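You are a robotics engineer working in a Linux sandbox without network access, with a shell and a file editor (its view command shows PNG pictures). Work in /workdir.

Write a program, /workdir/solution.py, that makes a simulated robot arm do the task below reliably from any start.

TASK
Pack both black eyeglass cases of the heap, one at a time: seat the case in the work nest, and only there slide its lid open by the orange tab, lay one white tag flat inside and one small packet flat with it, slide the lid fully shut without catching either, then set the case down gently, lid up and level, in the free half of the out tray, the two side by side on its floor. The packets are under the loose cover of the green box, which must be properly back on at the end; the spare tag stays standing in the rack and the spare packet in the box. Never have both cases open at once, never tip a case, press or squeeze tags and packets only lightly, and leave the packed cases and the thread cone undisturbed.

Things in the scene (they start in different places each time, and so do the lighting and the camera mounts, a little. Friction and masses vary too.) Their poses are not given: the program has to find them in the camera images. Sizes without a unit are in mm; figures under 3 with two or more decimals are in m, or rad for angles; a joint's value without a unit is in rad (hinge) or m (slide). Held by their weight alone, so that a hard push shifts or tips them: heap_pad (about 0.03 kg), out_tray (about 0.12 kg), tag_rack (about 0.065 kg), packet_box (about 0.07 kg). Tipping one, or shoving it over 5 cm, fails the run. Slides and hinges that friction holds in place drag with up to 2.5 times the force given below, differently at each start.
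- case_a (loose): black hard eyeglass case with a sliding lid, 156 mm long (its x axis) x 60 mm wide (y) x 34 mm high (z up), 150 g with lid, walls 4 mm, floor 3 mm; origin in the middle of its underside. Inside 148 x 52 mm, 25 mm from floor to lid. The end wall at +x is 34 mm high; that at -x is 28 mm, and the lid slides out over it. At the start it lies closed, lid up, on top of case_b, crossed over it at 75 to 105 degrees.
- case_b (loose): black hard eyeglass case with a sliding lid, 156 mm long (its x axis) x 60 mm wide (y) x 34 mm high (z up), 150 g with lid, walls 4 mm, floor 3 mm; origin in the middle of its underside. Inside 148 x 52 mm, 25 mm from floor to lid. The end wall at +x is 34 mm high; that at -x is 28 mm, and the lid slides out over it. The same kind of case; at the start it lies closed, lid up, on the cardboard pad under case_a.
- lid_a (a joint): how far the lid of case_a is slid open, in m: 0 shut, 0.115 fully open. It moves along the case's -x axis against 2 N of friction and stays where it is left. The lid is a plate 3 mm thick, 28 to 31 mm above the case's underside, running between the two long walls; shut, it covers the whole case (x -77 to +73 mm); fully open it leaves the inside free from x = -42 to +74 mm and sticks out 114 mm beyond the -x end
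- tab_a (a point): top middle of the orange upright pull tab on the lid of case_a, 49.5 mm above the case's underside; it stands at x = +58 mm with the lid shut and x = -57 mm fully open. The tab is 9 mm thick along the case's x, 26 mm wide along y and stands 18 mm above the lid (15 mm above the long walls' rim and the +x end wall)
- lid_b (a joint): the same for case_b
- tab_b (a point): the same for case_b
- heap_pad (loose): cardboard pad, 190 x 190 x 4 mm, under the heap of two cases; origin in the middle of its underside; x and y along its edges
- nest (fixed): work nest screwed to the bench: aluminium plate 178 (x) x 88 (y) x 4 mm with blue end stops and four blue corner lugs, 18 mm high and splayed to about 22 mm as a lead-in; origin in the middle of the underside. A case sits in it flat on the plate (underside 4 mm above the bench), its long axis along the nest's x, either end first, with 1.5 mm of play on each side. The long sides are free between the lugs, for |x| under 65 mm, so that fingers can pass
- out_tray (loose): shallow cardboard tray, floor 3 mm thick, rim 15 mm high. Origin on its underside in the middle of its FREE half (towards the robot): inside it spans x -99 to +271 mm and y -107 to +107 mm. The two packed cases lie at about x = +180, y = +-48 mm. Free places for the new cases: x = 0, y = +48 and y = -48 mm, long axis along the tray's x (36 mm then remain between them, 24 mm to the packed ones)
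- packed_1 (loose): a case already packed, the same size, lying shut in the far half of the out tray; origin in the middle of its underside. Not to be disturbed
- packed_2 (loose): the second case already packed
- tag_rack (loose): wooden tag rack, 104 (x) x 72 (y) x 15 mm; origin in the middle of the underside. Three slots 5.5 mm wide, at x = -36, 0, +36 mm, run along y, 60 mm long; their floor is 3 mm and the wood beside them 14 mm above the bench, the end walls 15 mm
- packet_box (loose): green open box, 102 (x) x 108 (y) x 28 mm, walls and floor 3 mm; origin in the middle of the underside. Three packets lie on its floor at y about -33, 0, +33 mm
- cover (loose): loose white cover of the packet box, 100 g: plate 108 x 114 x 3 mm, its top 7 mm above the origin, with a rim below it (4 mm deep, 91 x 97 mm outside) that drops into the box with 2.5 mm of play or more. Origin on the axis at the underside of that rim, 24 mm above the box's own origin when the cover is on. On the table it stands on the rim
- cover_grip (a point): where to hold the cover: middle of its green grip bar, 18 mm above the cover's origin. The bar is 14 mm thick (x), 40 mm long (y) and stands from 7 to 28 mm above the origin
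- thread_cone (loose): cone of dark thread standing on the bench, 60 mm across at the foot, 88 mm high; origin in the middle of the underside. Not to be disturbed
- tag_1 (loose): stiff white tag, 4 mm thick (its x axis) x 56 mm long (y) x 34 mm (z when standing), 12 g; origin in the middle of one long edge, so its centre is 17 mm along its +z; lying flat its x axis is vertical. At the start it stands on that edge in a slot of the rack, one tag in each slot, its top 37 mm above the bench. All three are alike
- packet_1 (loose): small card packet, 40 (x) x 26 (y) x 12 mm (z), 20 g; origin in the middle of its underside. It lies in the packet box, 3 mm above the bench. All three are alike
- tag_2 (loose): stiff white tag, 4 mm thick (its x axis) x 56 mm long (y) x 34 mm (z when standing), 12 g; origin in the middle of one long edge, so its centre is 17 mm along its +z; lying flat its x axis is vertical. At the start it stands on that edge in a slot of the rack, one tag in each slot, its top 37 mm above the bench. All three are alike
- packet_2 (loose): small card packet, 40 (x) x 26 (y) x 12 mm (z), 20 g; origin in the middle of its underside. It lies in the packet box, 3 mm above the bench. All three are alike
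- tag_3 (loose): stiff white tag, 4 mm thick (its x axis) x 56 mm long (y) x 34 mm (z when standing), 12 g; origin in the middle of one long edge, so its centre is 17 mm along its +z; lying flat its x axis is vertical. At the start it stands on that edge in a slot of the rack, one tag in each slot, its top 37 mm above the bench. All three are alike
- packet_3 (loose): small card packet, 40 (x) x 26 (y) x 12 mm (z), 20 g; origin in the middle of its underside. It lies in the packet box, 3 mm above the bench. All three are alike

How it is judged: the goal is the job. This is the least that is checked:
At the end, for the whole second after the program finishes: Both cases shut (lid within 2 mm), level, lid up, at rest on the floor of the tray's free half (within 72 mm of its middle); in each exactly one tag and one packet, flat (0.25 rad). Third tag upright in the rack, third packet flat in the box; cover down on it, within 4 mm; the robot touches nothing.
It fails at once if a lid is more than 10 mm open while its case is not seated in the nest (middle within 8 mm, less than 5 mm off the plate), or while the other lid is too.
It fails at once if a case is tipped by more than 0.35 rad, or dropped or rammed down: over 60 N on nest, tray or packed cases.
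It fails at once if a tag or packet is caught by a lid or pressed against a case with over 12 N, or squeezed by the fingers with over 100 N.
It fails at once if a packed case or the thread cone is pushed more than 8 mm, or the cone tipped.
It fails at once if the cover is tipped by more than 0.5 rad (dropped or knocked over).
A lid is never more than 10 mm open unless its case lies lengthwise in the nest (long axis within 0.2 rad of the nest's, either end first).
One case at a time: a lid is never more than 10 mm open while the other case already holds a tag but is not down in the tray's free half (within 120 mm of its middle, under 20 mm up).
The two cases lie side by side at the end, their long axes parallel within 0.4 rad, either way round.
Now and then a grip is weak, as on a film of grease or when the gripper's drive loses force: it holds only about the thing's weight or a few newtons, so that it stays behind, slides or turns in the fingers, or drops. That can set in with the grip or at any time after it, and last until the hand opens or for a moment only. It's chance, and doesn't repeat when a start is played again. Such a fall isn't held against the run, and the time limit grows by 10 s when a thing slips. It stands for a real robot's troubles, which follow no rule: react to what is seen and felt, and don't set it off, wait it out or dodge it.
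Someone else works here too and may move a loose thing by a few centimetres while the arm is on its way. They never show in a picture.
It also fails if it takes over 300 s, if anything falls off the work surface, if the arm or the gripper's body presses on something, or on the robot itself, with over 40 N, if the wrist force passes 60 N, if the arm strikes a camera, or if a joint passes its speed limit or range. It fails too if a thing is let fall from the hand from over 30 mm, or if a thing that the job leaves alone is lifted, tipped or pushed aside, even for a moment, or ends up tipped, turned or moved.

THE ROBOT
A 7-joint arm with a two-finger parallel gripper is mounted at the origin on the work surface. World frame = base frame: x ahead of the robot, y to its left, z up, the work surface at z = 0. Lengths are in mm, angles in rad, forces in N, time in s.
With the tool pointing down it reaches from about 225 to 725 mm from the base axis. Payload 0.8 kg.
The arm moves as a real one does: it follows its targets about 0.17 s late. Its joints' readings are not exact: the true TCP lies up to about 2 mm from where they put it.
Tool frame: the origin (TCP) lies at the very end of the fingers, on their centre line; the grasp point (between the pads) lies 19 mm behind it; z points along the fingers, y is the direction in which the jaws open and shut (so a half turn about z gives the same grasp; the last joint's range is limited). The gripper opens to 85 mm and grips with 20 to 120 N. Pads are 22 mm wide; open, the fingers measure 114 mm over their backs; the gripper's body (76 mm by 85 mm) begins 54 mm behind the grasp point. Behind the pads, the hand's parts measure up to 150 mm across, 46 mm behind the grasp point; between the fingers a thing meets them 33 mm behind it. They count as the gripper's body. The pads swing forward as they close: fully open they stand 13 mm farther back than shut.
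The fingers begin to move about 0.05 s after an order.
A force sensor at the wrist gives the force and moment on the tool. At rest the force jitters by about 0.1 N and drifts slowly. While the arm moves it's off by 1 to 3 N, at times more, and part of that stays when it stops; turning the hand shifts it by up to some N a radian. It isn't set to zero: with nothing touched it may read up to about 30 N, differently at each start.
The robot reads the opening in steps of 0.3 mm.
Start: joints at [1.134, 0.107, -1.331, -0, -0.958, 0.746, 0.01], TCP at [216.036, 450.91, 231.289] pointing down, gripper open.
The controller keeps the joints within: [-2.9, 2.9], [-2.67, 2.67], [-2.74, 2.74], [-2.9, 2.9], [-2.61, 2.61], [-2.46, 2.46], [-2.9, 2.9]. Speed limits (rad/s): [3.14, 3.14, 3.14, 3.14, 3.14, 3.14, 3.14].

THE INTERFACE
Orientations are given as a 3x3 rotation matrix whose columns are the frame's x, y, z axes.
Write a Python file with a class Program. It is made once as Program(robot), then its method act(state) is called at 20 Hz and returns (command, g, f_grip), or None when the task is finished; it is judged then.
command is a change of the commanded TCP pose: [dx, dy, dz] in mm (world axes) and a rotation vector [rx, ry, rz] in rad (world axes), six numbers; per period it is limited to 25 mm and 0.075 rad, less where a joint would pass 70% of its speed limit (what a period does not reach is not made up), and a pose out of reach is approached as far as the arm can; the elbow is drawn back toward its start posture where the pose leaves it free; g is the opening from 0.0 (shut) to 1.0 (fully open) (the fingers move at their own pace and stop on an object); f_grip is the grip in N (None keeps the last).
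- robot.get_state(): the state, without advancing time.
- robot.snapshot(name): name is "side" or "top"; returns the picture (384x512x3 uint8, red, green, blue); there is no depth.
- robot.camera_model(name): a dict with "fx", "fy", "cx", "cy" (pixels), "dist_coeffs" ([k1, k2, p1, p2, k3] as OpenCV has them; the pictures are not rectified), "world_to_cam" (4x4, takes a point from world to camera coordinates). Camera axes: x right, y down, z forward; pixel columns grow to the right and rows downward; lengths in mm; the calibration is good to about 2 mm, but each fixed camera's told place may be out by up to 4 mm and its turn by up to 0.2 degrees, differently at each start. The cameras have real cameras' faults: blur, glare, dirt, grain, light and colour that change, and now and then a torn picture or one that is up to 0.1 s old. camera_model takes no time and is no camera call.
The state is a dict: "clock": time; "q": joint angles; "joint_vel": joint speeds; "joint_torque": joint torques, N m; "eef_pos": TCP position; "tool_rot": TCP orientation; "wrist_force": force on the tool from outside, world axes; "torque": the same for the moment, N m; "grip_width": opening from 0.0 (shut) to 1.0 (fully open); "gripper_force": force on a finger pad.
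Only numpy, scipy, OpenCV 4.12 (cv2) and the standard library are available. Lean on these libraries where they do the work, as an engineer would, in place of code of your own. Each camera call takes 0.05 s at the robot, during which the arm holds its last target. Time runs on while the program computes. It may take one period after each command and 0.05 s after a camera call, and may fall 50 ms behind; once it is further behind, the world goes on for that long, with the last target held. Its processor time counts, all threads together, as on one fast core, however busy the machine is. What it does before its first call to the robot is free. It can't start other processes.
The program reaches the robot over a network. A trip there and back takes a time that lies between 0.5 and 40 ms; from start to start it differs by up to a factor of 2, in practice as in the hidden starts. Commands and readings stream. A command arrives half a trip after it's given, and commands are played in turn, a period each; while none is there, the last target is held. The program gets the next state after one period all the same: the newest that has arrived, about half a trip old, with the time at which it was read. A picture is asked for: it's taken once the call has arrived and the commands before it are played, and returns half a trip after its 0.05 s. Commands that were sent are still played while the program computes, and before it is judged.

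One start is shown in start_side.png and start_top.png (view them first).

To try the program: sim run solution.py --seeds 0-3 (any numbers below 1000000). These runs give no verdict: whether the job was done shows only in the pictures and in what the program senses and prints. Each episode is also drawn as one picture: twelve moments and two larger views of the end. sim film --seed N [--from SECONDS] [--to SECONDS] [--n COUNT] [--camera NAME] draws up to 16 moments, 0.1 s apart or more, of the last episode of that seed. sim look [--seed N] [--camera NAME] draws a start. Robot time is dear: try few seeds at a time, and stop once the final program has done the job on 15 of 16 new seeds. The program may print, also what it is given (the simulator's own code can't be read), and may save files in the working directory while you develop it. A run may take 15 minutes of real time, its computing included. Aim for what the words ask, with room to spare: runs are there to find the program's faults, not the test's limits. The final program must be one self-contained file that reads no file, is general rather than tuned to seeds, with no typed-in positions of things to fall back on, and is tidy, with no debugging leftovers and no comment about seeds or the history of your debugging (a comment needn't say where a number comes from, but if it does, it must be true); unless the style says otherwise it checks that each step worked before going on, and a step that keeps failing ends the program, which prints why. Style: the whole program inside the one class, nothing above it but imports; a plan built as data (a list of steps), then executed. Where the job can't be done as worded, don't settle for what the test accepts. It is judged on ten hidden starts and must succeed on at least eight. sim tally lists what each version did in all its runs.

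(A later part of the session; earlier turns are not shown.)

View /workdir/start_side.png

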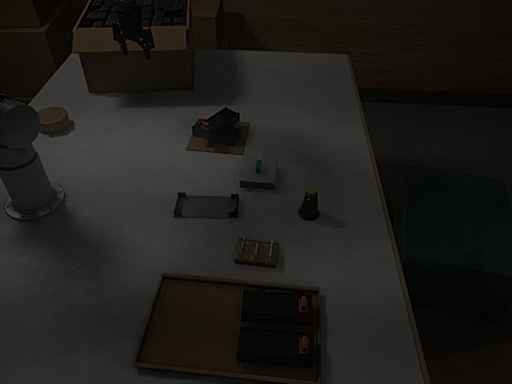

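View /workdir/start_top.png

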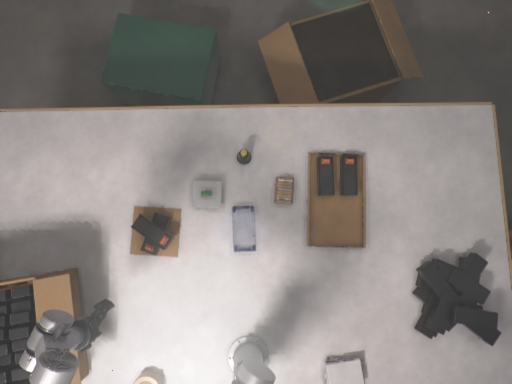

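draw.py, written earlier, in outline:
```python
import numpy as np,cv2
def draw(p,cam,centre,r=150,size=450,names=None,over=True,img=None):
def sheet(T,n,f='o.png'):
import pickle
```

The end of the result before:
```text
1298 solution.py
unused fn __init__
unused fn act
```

```bash
cd /workdir && sim run solution.py --seeds 100-103
```

```text
seed 100: ran (226.6 s, 6.43 s of it while the program computed)
  peaks (forces smoothed over 0.04 s; joint_speed as a share of its limit): {'wrist_N': 10.18, 'joint_speed': 0.68}
  printed:
    62 s, lay tag_1 case_a: tag_1 slipped out of the fingers
    Done after 224 s.
seed 101: ran (228.36 s, 3.21 s of it while the program computed)
  peaks (forces smoothed over 0.04 s; joint_speed as a share of its limit): {'wrist_N': 10.02, 'joint_speed': 0.68}
  printed:
    146 s, lay tag_2 case_b: tag_2 slipped out of the fingers
    Done after 227 s.
seed 102: ran (218.43 s, 3.97 s of it while the program computed)
  peaks (forces smoothed over 0.04 s; joint_speed as a share of its limit): {'wrist_N': 7.77, 'joint_speed': 0.51}
  printed:
    57 s, lay tag_1 case_a: tag_1 slipped out of the fingers
    Done after 217 s.
seed 103: ran (51.3 s, 0.68 s of it while the program computed)
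  peaks (forces smoothed over 0.04 s; joint_speed as a share of its limit): {'wrist_N': 6.76, 'joint_speed': 0.35}
  printed:
    12 s, calibrate: felt nothing where something should be
    21 s, calibrate: felt nothing where something should be
    31 s, calibrate: felt nothing where something should be
    40 s, calibrate: felt nothing where something should be
    50 s, calibrate: felt nothing where something should be
    Stopped: calibrate failed 5 times.
seed 100 drawn, picture: /workdir/pics/film_46_100.png
seed 101 drawn, picture: /workdir/pics/film_46_101.png
seed 102 drawn, picture: /workdir/pics/film_46_102.png
seed 103 drawn, picture: /workdir/pics/film_46_103.png
4 run
```

View /workdir/pics/film_46_103.png

```bash
cd /workdir && grep -h "touch" log/s*.txt | cut -c1-120; cat > ends.py <<'E'
import sys,cv2,numpy as np,glob
T=[cv2.imread(sorted(glob.glob(f'pics/film_*_{s}.png'),key=lambda f:int(f.split('_')[1]))[-1])[675:] for s in sys.argv[1:]]
cv2.imwrite('o.png',np.vstack(T))
E
python3 ends.py 100 101 102
```

View /workdir/o.png

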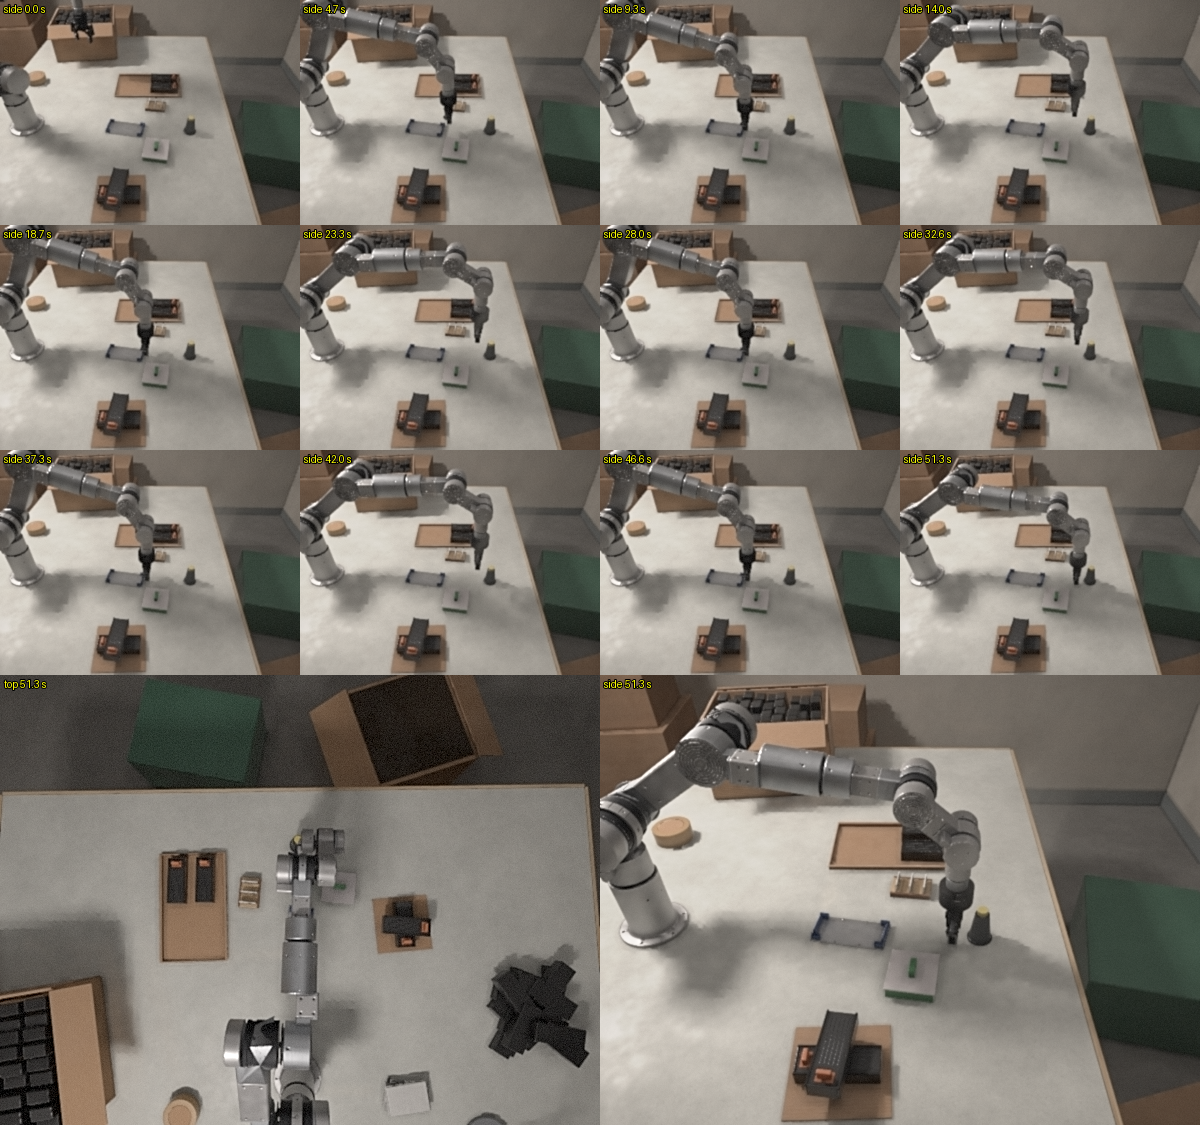

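```text
15.0 touch -72.58 64.35 19.20 -20.57 spans 136.92 39.76 bench 0.24
14.5 touch -66.46 70.49 14.25 -25.60 spans 136.95 39.85 bench 0.24
14.4 touch -69.83 67.11 21.15 -18.53 spans 136.94 39.68 bench 0.22
14.3 touch -66.23 70.67 20.94 -18.78 spans 136.90 39.72 bench 0.23
14.1 touch -70.05 66.85 16.08 -23.69 spans 136.90 39.77 bench 0.26
14.6 touch -71.15 65.72 21.19 -18.42 spans 136.87 39.61 bench 0.25
13.6 touch -65.65 71.29 17.99 -21.69 spans 136.93 39.68 bench 0.21
13.8 touch -67.20 69.71 17.74 -21.88 spans 136.91 39.62 bench 0.24
14.6 touch -73.80 63.12 20.88 -18.85 spans 136.92 39.73 bench 0.25
14.5 touch -69.05 67.88 24.00 -15.69 spans 136.93 39.68 bench 0.23
14.1 touch -67.86 69.05 21.31 -18.35 spans 136.91 39.65 bench 0.23
14.3 touch -68.22 68.63 20.62 -19.13 spans 136.85 39.75 bench 0.24
14.4 touch -68.45 68.46 22.18 -17.53 spans 136.92 39.71 bench 0.23
14.3 touch -66.83 70.03 22.54 -17.10 spans 136.86 39.64 bench 0.23
14.6 touch -70.37 66.55 21.58 -18.07 spans 136.93 39.65 bench 0.22
15.0 touch -74.21 62.70 20.76 -18.91 spans 136.92 39.67 bench 0.25
```

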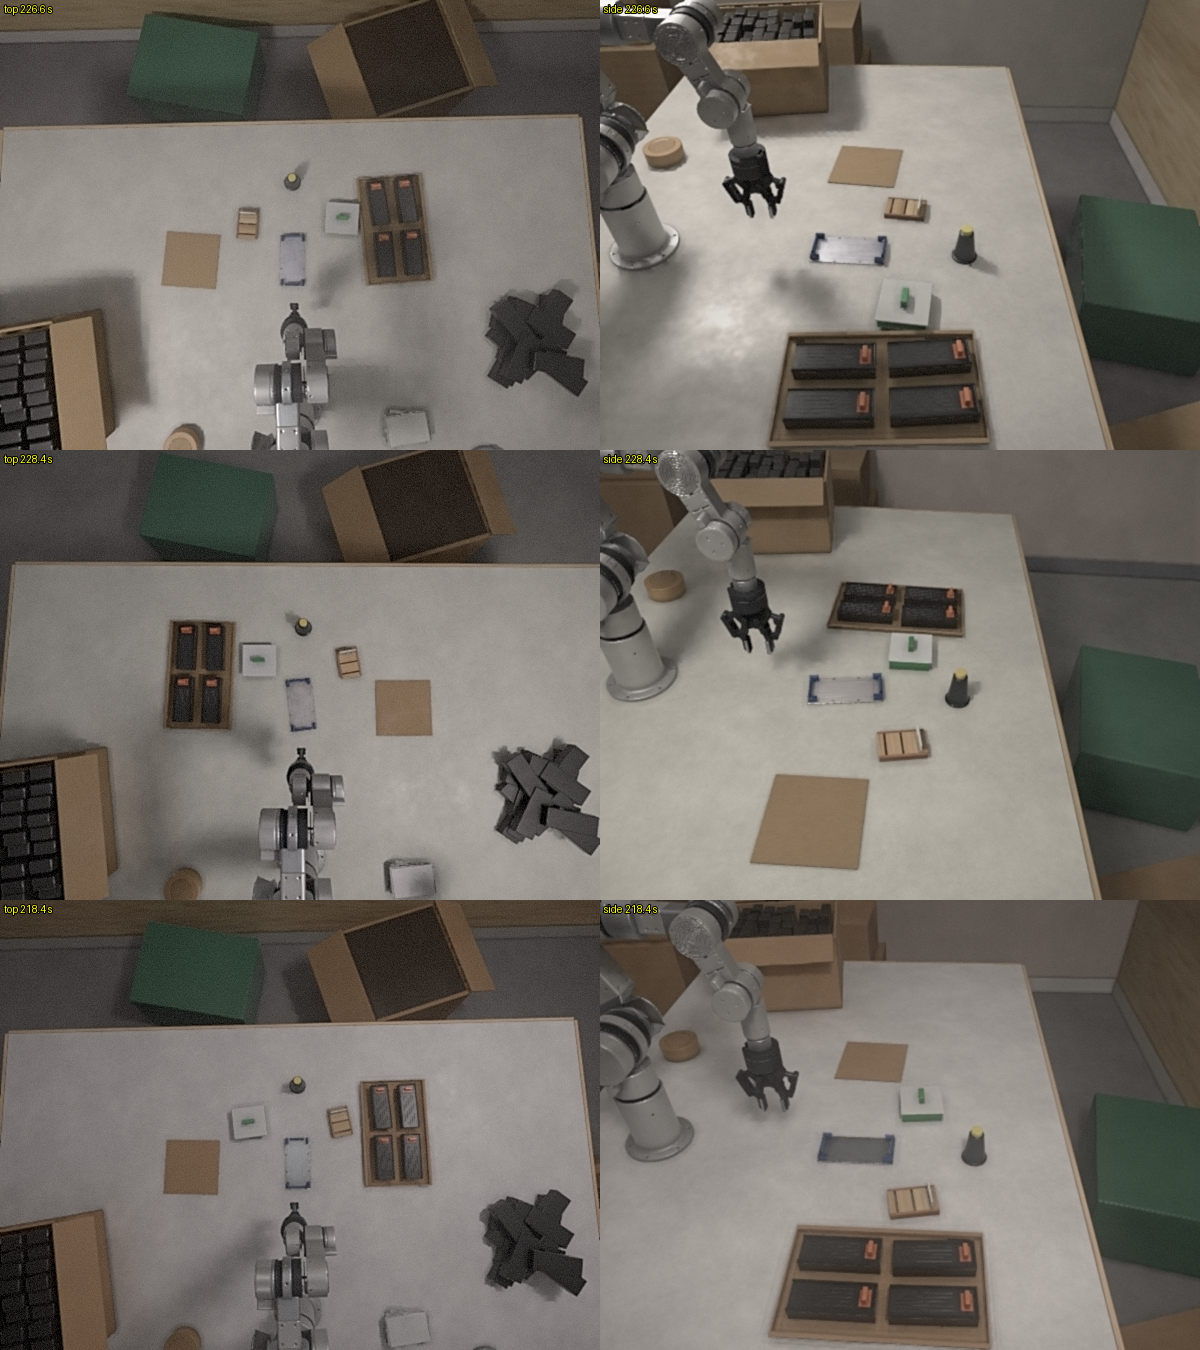

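```bash
cd /workdir && cat mock.py; ls data | head -50; sed -n 1,30p probe.py; sim film --seed 102 --from 55 --to 58 --n 12 --camera side; sim film --seed 100 --from 59.5 --to 62.5 --n 12 --camera side;  sim film --seed 101 --from 143.5 --to 146.5 --n 12 --camera side; sim tally | tail -3
```

```text
import pickle,glob,numpy as np,time,sys
from solution import Program
np.set_printoptions(precision=2,suppress=True,linewidth=200)
fs=sorted(glob.glob('data/p*.pkl'),key=lambda f:int(f[6:].split('_')[0]))
class R:
    def __init__(s,d): s.d=d;s.i=0
    def get_state(s): return s.d['st']
    def camera_model(s,n): return s.d['cam'][n]
    def snapshot(s,n): s.i+=1;return s.d['img'][n][s.i%3]
D=[]
for f in fs:
    p=Program(R(pickle.load(open(f,'rb'))));t=time.process_time()
    list(p.survey());t=time.process_time()-t
    P0={k:v.copy() for k,v in p.pose.items()}
    p.register(p.pose['nest'])
    N=("nest", "cover", "case_a", "case_b", "packed_1", "packed_2", "rack", "tray")
    for n in N:p.put(n,p.fit(n)[0])
    d=np.array([p.fit(n,cameras=['top'])[0]-p.fit(n,cameras=['side'])[0] for n in N]);D.append(d)
    print(f[5:8],'%.1f'%t,np.array(p.free_spot('cover',p.pose['box'],105)),d[:,0],d[:,1],p.local('tray',p.pose['packed_1'])[:2],p.local('tray',p.pose['packed_2'])[:2],np.array([(P0[n]-p.pose[n])[3] for n in('cover','rack')]))
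D=np.array(D)*[1,1,1,57,1];print(D.mean(0).T,D.std(0).T)
p0_876.pkl
p10_4981.pkl
p11_5297.pkl
p12_5666.pkl
p13_5982.pkl
p14_6348.pkl
p15_6664.pkl
p16_6980.pkl
p17_7296.pkl
p1_877.pkl
p2_2351.pkl
p3_2718.pkl
p4_3034.pkl
p5_3350.pkl
p6_3666.pkl
p7_3982.pkl
p8_4298.pkl
p9_4615.pkl
import numpy as np, pickle, os, time
class Program:
    def __init__(s, robot):
        s.r=robot
    def act(s, st):
        r=s.r
        d={'st':st,'cam':{n:r.camera_model(n) for n in('top','side')}}
        d['img']={n:[r.snapshot(n) for _ in range(3)] for n in('top','side')}
        k=len(os.listdir('/workdir/data'))
        pickle.dump(d,open(f'/workdir/data/p{k}_{os.getpid()}.pkl','wb'))
        print(k,os.getpid())
        return None
picture: /workdir/pics/part_1_102.png
picture: /workdir/pics/part_2_100.png
picture: /workdir/pics/part_3_101.png
version 13, dev.py: 2 runs, on seeds 14-15; peak wrist force 19 N, highest fall 41 mm, largest shift of a thing to be left alone 3 mm
version 14, dev.py: 1 runs, on seeds 14; peak wrist force 9 N, highest fall 48 mm, largest shift of a thing to be left alone 2 mm
version 15, solution.py as it stands: 4 runs, on seeds 100-103; peak wrist force 10 N, highest fall 1 mm, largest shift of a thing to be left alone 3 mm
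```

```bash
cd /workdir && sim run probe.py --seeds 103-103 | grep -v drawn | tail -3; sim run probe.py --seeds 20-43 | grep -c ran; ls data | wc -l
```

View /workdir/pics/part_1_102.png

View /workdir/pics/part_2_100.png

View /workdir/pics/part_3_101.png

```text
  printed:
    18 18551
1 run
24
43
```

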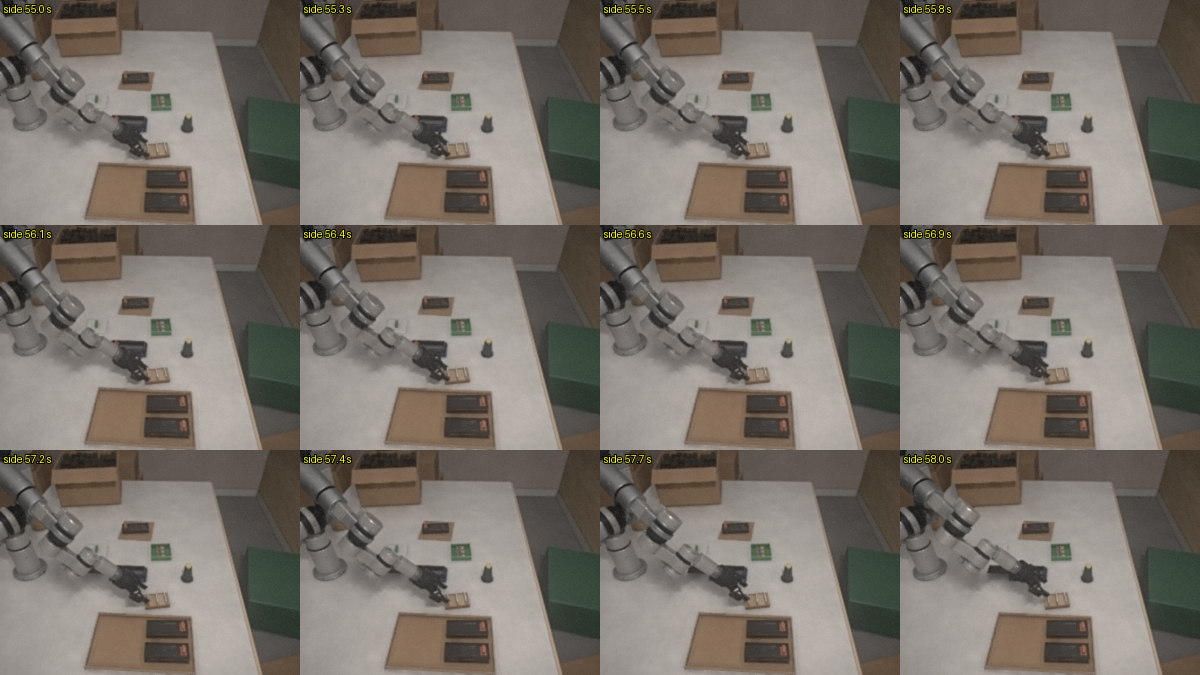

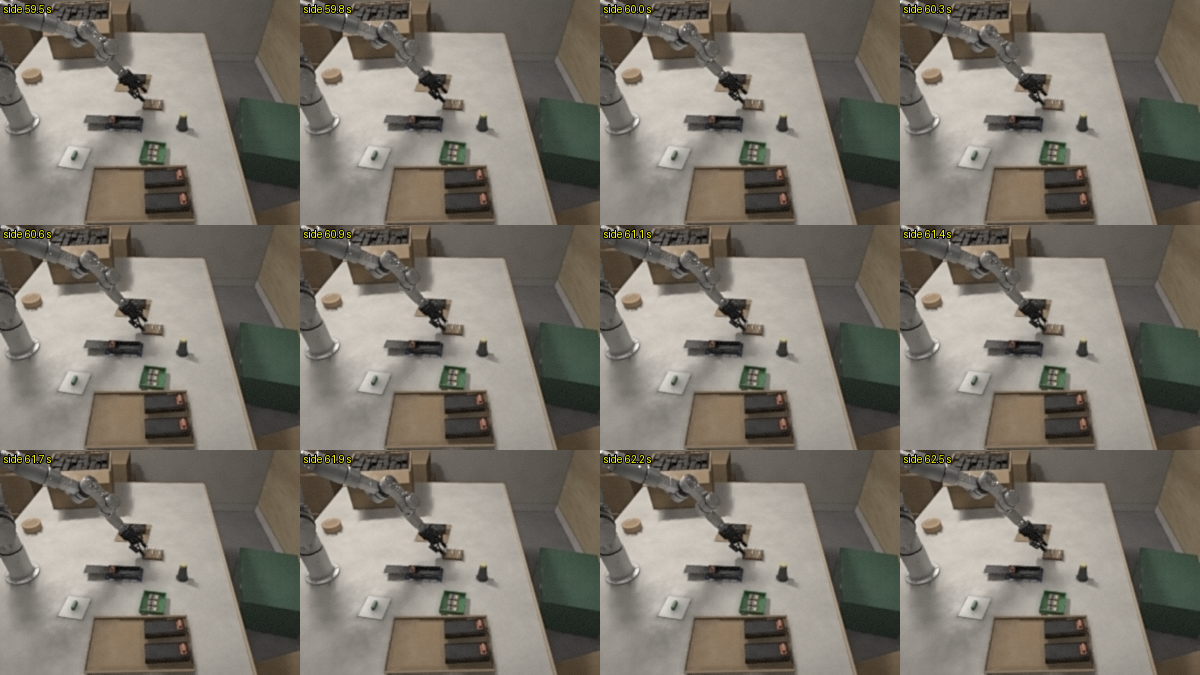

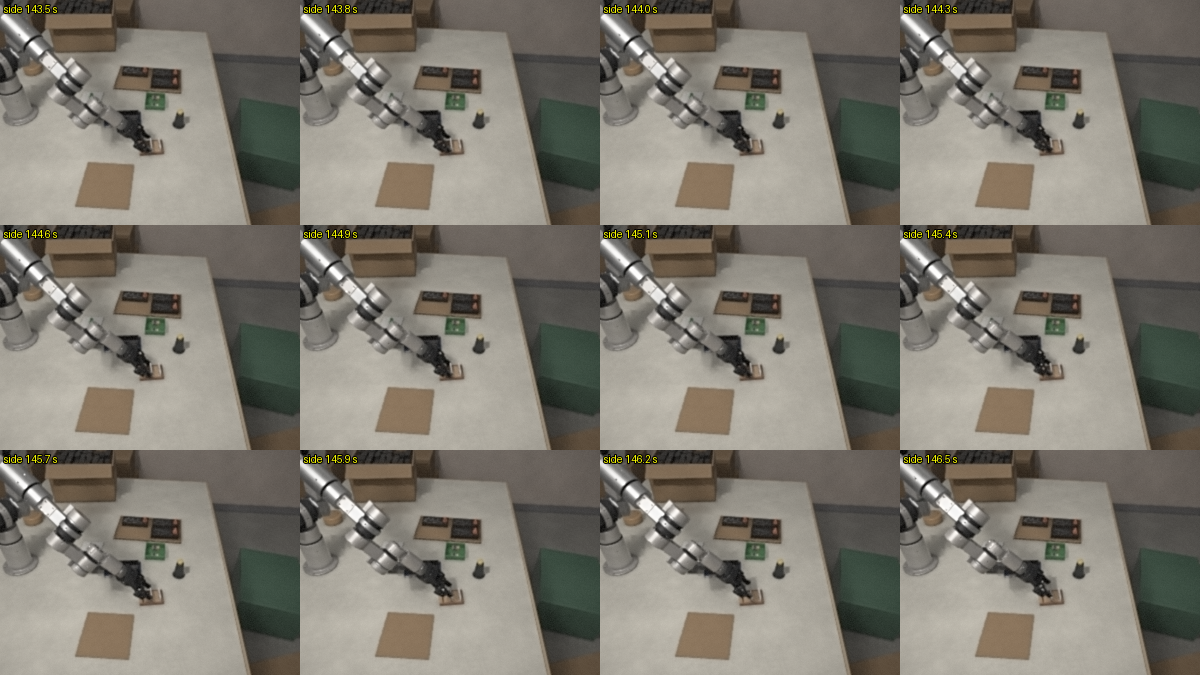

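```bash
cd /workdir && cat > m3.py <<'E'
import pickle,glob,numpy as np,time,sys
from noted import Program
from draw import draw,sheet
np.set_printoptions(precision=2,suppress=True,linewidth=220)
fs=sorted(glob.glob('data/p*.pkl'),key=lambda f:int(f[6:].split('_')[0]))
class R:
    def __init__(s,d): s.d=d;s.i=0
    def get_state(s): return s.d['st']
    def camera_model(s,n): return s.d['cam'][n]
    def snapshot(s,n): s.i+=1;return s.d['img'][n][s.i%3]
def mk(i): return Program(R(pickle.load(open(fs[i],'rb'))))
if __name__=='__main__':
  N=("nest", "cover", "case_a", "case_b", "packed_1", "packed_2", "rack", "tray","pad");print(N)
  for i in range(len(fs)):
    p=mk(i);S={}
    p.note=lambda *a:S.__setitem__(a[1],a[2]) if a[0]=='spot' else 0
    try:list(p.survey())
    except Exception as e:print(i,e);continue
    p.register(p.pose['nest']);M=[]
    for n in N:q,m=p.fit(n);p.put(n,q);M.append(m)
    d=np.array([np.hypot(*(p.fit(n,cameras=['top'])[0]-p.fit(n,cameras=['side'])[0])[:2]) for n in N])
    print('%2d'%i,np.array([S[n] for n in N]),np.array(M),d.round(1),p.pose['nest'][[0,1,3]])
E
python3 m3.py
```

```text
('nest', 'cover', 'case_a', 'case_b', 'packed_1', 'packed_2', 'rack', 'tray', 'pad')
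 0 [0.4  0.54 1.12 1.2  1.69 1.71 0.5  1.16 1.01] [0.65 0.76 0.68 0.6  0.59 0.61 0.65 0.38 0.62] [2.1 1.  1.1 0.3 1.1 1.3 1.2 4.6 3.2] [489.71  16.65   0.05]
 1 [0.6  0.44 1.54 1.46 1.47 1.66 0.6  1.15 1.15] [0.78 0.64 0.52 0.6  0.71 0.57 0.64 0.69 0.61] [1.6 2.1 1.  1.8 0.4 1.5 1.8 1.4 1.6] [494.41   7.93  -0.1 ]
 2 [0.49 0.56 1.42 1.36 1.7  1.7  0.77 1.2  1.15] [0.67 0.73 0.69 0.61 0.58 0.52 0.71 0.42 0.65] [1.9 0.4 1.1 0.3 0.3 1.  1.9 2.1 0.4] [506.38  -0.93  -0.12]
 3 [0.58 0.63 1.66 1.65 1.21 1.39 0.67 1.1  1.31] [0.62 0.72 0.49 0.61 0.54 0.51 0.6  0.51 0.57] [2.3 0.6 0.7 1.1 2.6 2.  0.5 4.  0.5] [491.55  -3.53  -0.14]
 4 [0.36 0.64 1.36 1.41 1.58 1.59 0.6  1.19 1.08] [0.72 0.74 0.74 0.68 0.67 0.55 0.73 0.43 0.76] [2.  2.9 0.7 0.3 0.8 0.6 0.5 4.4 3.1] [488.11  -0.23  -0.05]
 5 [0.56 0.52 1.62 1.69 1.67 1.6  0.65 1.21 1.23] [0.65 0.79 0.4  0.58 0.57 0.53 0.7  0.51 0.54] [1.9 0.8 0.7 1.4 2.3 2.4 0.8 2.5 2.9] [500.09  -8.74   0.11]
 6 [0.63 0.6  1.26 1.05 1.61 1.65 0.72 1.2  1.23] [0.79 0.72 0.63 0.6  0.6  0.59 0.75 0.47 0.68] [2.  2.5 0.8 0.5 0.7 0.5 0.7 3.  0.3] [490.22 -12.88  -0.11]
 7 [0.57 0.64 1.62 1.53 1.36 1.42 0.64 1.19 1.25] [0.76 0.64 0.59 0.53 0.69 0.59 0.71 0.74 0.63] [1.3 0.8 0.1 0.3 2.5 1.5 2.8 1.5 1. ] [488.04  -2.82   0.04]
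 8 [0.54 0.68 1.54 1.44 1.63 1.52 0.62 1.19 1.15] [0.74 0.63 0.64 0.66 0.56 0.57 0.66 0.47 0.73] [0.8 3.8 2.3 1.1 0.4 0.6 1.1 1.5 2. ] [481.37  -3.55   0.03]
 9 [0.39 0.48 1.5  1.61 1.62 1.73 0.56 1.17 1.16] [0.73 0.56 0.45 0.56 0.63 0.46 0.57 0.5  0.57] [2.3 0.6 1.7 1.1 1.5 1.5 1.5 0.6 1.9] [506.59   7.61   0.13]
10 [0.5  0.46 1.52 1.48 1.79 1.8  0.66 1.22 1.06] [0.75 0.75 0.74 0.59 0.46 0.39 0.58 0.39 0.65] [1.8 1.3 0.4 0.7 1.1 0.8 1.6 2.6 1.7] [484.7   -6.19  -0.05]
11 [0.51 0.58 1.41 1.36 1.33 1.37 0.63 1.07 1.08] [0.73 0.7  0.8  0.67 0.61 0.64 0.7  0.5  0.7 ] [0.2 2.4 0.1 0.5 0.6 0.9 1.  2.1 1. ] [489.81  -8.27   0.11]
12 [0.66 0.54 1.68 1.66 1.73 1.76 0.65 1.17 1.2 ] [0.71 0.81 0.53 0.55 0.56 0.52 0.7  0.61 0.58] [2.5 1.8 0.3 0.5 1.9 1.9 1.6 0.6 1.4] [503.68   8.31  -0.02]
13 [0.44 0.48 1.65 1.67 1.27 1.42 0.7  1.15 1.17] [0.79 0.75 0.49 0.54 0.59 0.52 0.73 0.47 0.58] [0.8 2.  1.2 0.7 1.3 1.5 0.9 1.5 1.4] [506.46 -14.04   0.14]
14 [0.68 0.57 1.57 1.61 1.7  1.72 0.55 1.23 1.24] [0.79 0.63 0.6  0.56 0.67 0.57 0.68 0.65 0.62] [2.  2.  0.8 0.6 2.6 0.6 1.4 2.2 1.5] [472.37  -6.97  -0.1 ]
15 [0.67 0.46 1.5  1.47 1.57 1.48 0.63 1.22 0.98] [0.84 0.68 0.75 0.72 0.64 0.59 0.78 0.59 0.76] [2.  3.  0.9 1.2 1.4 1.7 0.9 1.9 1.2] [496.31  -1.22  -0.08]
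16 [0.75 0.5  1.58 1.63 1.71 1.68 0.66 1.18 1.21] [0.76 0.78 0.53 0.59 0.66 0.6  0.74 0.7  0.58] [1.4 1.2 0.7 0.8 0.6 4.5 1.  0.8 0.7] [484.53   6.01   0.05]
17 [0.28 0.63 1.26 1.17 1.77 1.76 0.61 1.1  1.12] [0.72 0.63 0.64 0.61 0.53 0.51 0.66 0.51 0.65] [2.4 1.1 1.4 0.6 0.9 0.4 2.5 5.  2.7] [495.06   0.96  -0.05]
18 [0.31 0.48 1.58 1.52 1.32 1.57 0.64 1.1  1.2 ] [0.12 0.78 0.52 0.54 0.7  0.63 0.73 0.69 0.54] [8.3 0.4 0.8 1.2 1.7 2.8 1.9 1.5 1.3] [642.71 -23.81  -0.12]
19 [0.5  0.62 1.67 1.29 1.61 1.64 0.59 1.2  1.19] [0.72 0.57 0.6  0.52 0.65 0.52 0.61 0.6  0.57] [0.9 2.3 0.4 1.8 1.  2.2 1.  2.3 1.8] [485.23   8.71   0.09]
20 [0.69 0.56 1.68 1.61 1.76 1.78 0.61 1.23 1.31] [0.78 0.72 0.5  0.42 0.72 0.63 0.74 0.74 0.47] [1.1 1.5 0.6 0.5 0.2 2.4 0.4 2.1 0.8] [493.95  -2.82   0.13]
21 [0.64 0.45 1.4  1.43 1.77 1.73 0.54 1.23 1.1 ] [0.69 0.61 0.73 0.67 0.55 0.44 0.74 0.43 0.74] [2.8 2.6 0.2 0.8 1.6 2.5 1.6 5.3 2. ] [490.1   13.    -0.02]
22 [0.47 0.39 1.6  1.43 1.4  1.47 0.7  1.07 1.14] [0.72 0.75 0.71 0.68 0.64 0.63 0.71 0.42 0.72] [1.6 2.2 0.6 0.7 0.6 0.8 0.4 3.6 2. ] [474.32   7.64   0.03]
23 [0.41 0.53 1.3  1.59 1.16 1.53 0.56 1.07 1.11] [0.75 0.77 0.54 0.49 0.57 0.45 0.63 0.45 0.5 ] [1.3 1.7 0.9 1.1 1.2 0.2 0.8 1.1 1.8] [492.13  11.    -0.01]
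24 [0.7  0.57 1.4  1.37 1.63 1.6  0.65 1.24 1.05] [0.76 0.74 0.71 0.67 0.59 0.59 0.63 0.45 0.69] [1.9 2.6 0.8 1.3 1.6 1.7 1.6 2.7 1.9] [488.97   4.12  -0.06]
25 [0.62 0.55 1.33 1.32 1.57 1.54 0.59 1.24 1.07] [0.76 0.73 0.72 0.67 0.61 0.5  0.71 0.52 0.74] [2.  1.9 1.3 0.4 0.4 0.5 1.2 1.7 2.9] [476.59   7.56   0.04]
26 [0.58 0.51 1.73 1.58 1.65 1.67 0.62 1.18 1.23] [0.72 0.68 0.59 0.49 0.68 0.54 0.74 0.7  0.58] [1.1 0.2 1.4 0.9 3.4 2.6 1.2 1.3 1.4] [494.47 -13.89   0.14]
27 [0.54 0.43 1.48 1.47 1.8  1.84 0.54 1.25 1.05] [0.72 0.68 0.73 0.69 0.56 0.55 0.65 0.41 0.71] [1.6 2.3 1.3 0.8 2.3 2.  1.  2.4 2. ] [493.52   2.59   0.14]
28 [0.48 0.5  1.22 1.22 1.66 1.7  0.73 1.16 1.02] [0.76 0.62 0.72 0.65 0.51 0.49 0.58 0.49 0.7 ] [2.  2.2 1.  1.  1.2 1.7 0.9 3.9 2.6] [502.89   2.55  -0.08]
29 [0.74 0.5  1.4  1.43 1.77 1.67 0.69 1.24 1.13] [0.82 0.81 0.73 0.71 0.66 0.66 0.77 0.56 0.78] [1.5 2.8 0.3 1.5 0.5 0.1 1.1 6.2 2.2] [475.47  12.14  -0.08]
30 [0.54 0.39 1.17 1.17 1.56 1.59 0.48 1.17 1.13] [0.67 0.74 0.48 0.55 0.67 0.64 0.7  0.73 0.52] [0.1 1.9 1.7 1.  2.8 0.7 1.4 1.1 3.6] [511.31   3.6    0.06]
31 [0.39 0.44 1.5  1.53 0.89 1.05 0.55 1.08 1.24] [0.68 0.68 0.51 0.59 0.55 0.51 0.76 0.5  0.59] [1.6 2.  1.4 1.8 0.5 0.9 0.5 1.5 2.3] [502.1   -6.16  -0.1 ]
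32 [0.51 0.59 1.62 1.61 1.72 1.75 0.63 1.15 1.2 ] [0.69 0.76 0.53 0.44 0.73 0.61 0.73 0.7  0.5 ] [1.  0.8 0.9 0.5 0.9 2.  0.2 1.5 0.9] [486.74  -8.22  -0.08]
33 [0.62 0.64 1.49 1.39 1.71 1.66 0.73 1.17 1.07] [0.77 0.77 0.66 0.63 0.52 0.54 0.62 0.38 0.66] [2.  2.2 1.3 0.6 0.7 1.7 1.  2.6 3. ] [494.3  -16.09   0.02]
34 [0.52 0.58 1.7  1.61 1.72 1.78 0.63 1.22 1.23] [0.75 0.69 0.64 0.47 0.75 0.68 0.75 0.74 0.61] [0.7 0.3 0.9 0.5 1.8 1.7 0.4 1.6 2.3] [484.19  15.03  -0.08]
35 [0.2  0.34 1.59 1.64 1.12 1.27 0.55 1.12 1.26] [0.69 0.76 0.5  0.61 0.6  0.57 0.69 0.49 0.6 ] [2.8 1.1 1.6 0.8 0.6 1.3 0.6 1.3 2.7] [476.57  -7.2    0.11]
36 [0.62 0.56 1.37 1.14 1.48 1.59 0.63 1.21 1.16] [0.77 0.73 0.77 0.67 0.71 0.58 0.75 0.45 0.73] [1.2 1.3 0.4 0.6 0.6 1.1 1.7 3.3 1.2] [480.27  -4.64  -0.1 ]
37 [0.72 0.62 1.36 1.39 1.44 1.39 0.6  1.21 1.15] [0.74 0.66 0.7  0.6  0.61 0.57 0.66 0.43 0.7 ] [2.  0.9 0.7 0.7 1.4 1.1 1.4 2.3 1.4] [492.48   3.53  -0.05]
38 [0.49 0.22 1.64 1.46 1.72 1.83 0.38 1.23 1.13] [0.77 0.64 0.57 0.52 0.67 0.54 0.73 0.61 0.6 ] [1.7 2.  1.  0.4 2.7 0.6 0.6 2.8 2.4] [498.06   7.37  -0.1 ]
39 [0.49 0.37 1.43 1.43 1.55 1.68 0.5  1.25 1.02] [0.75 0.75 0.73 0.68 0.66 0.56 0.75 0.41 0.69] [0.9 1.4 0.5 0.6 3.2 3.8 0.9 2.6 1. ] [481.35  14.04  -0.08]
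40 [0.34 0.37 1.59 1.55 1.6  1.58 0.52 1.17 1.2 ] [0.78 0.63 0.44 0.55 0.64 0.48 0.7  0.55 0.6 ] [1.  1.  1.9 0.2 0.5 2.3 1.  1.4 2.9] [482.51  -7.45   0.04]
41 [0.61 0.55 1.49 1.49 1.75 1.7  0.59 1.22 1.09] [0.68 0.68 0.68 0.57 0.58 0.56 0.67 0.43 0.66] [2.1 3.1 0.4 0.3 0.8 0.9 1.1 4.2 2.5] [480.5   -1.22  -0.11]
42 [0.56 0.59 1.21 1.04 1.51 1.54 0.63 1.17 0.93] [0.71 0.71 0.75 0.65 0.54 0.53 0.74 0.61 0.69] [1.2 0.8 0.3 1.4 1.5 1.4 1.3 1.6 0.9] [474.2  -10.82  -0.11]
```

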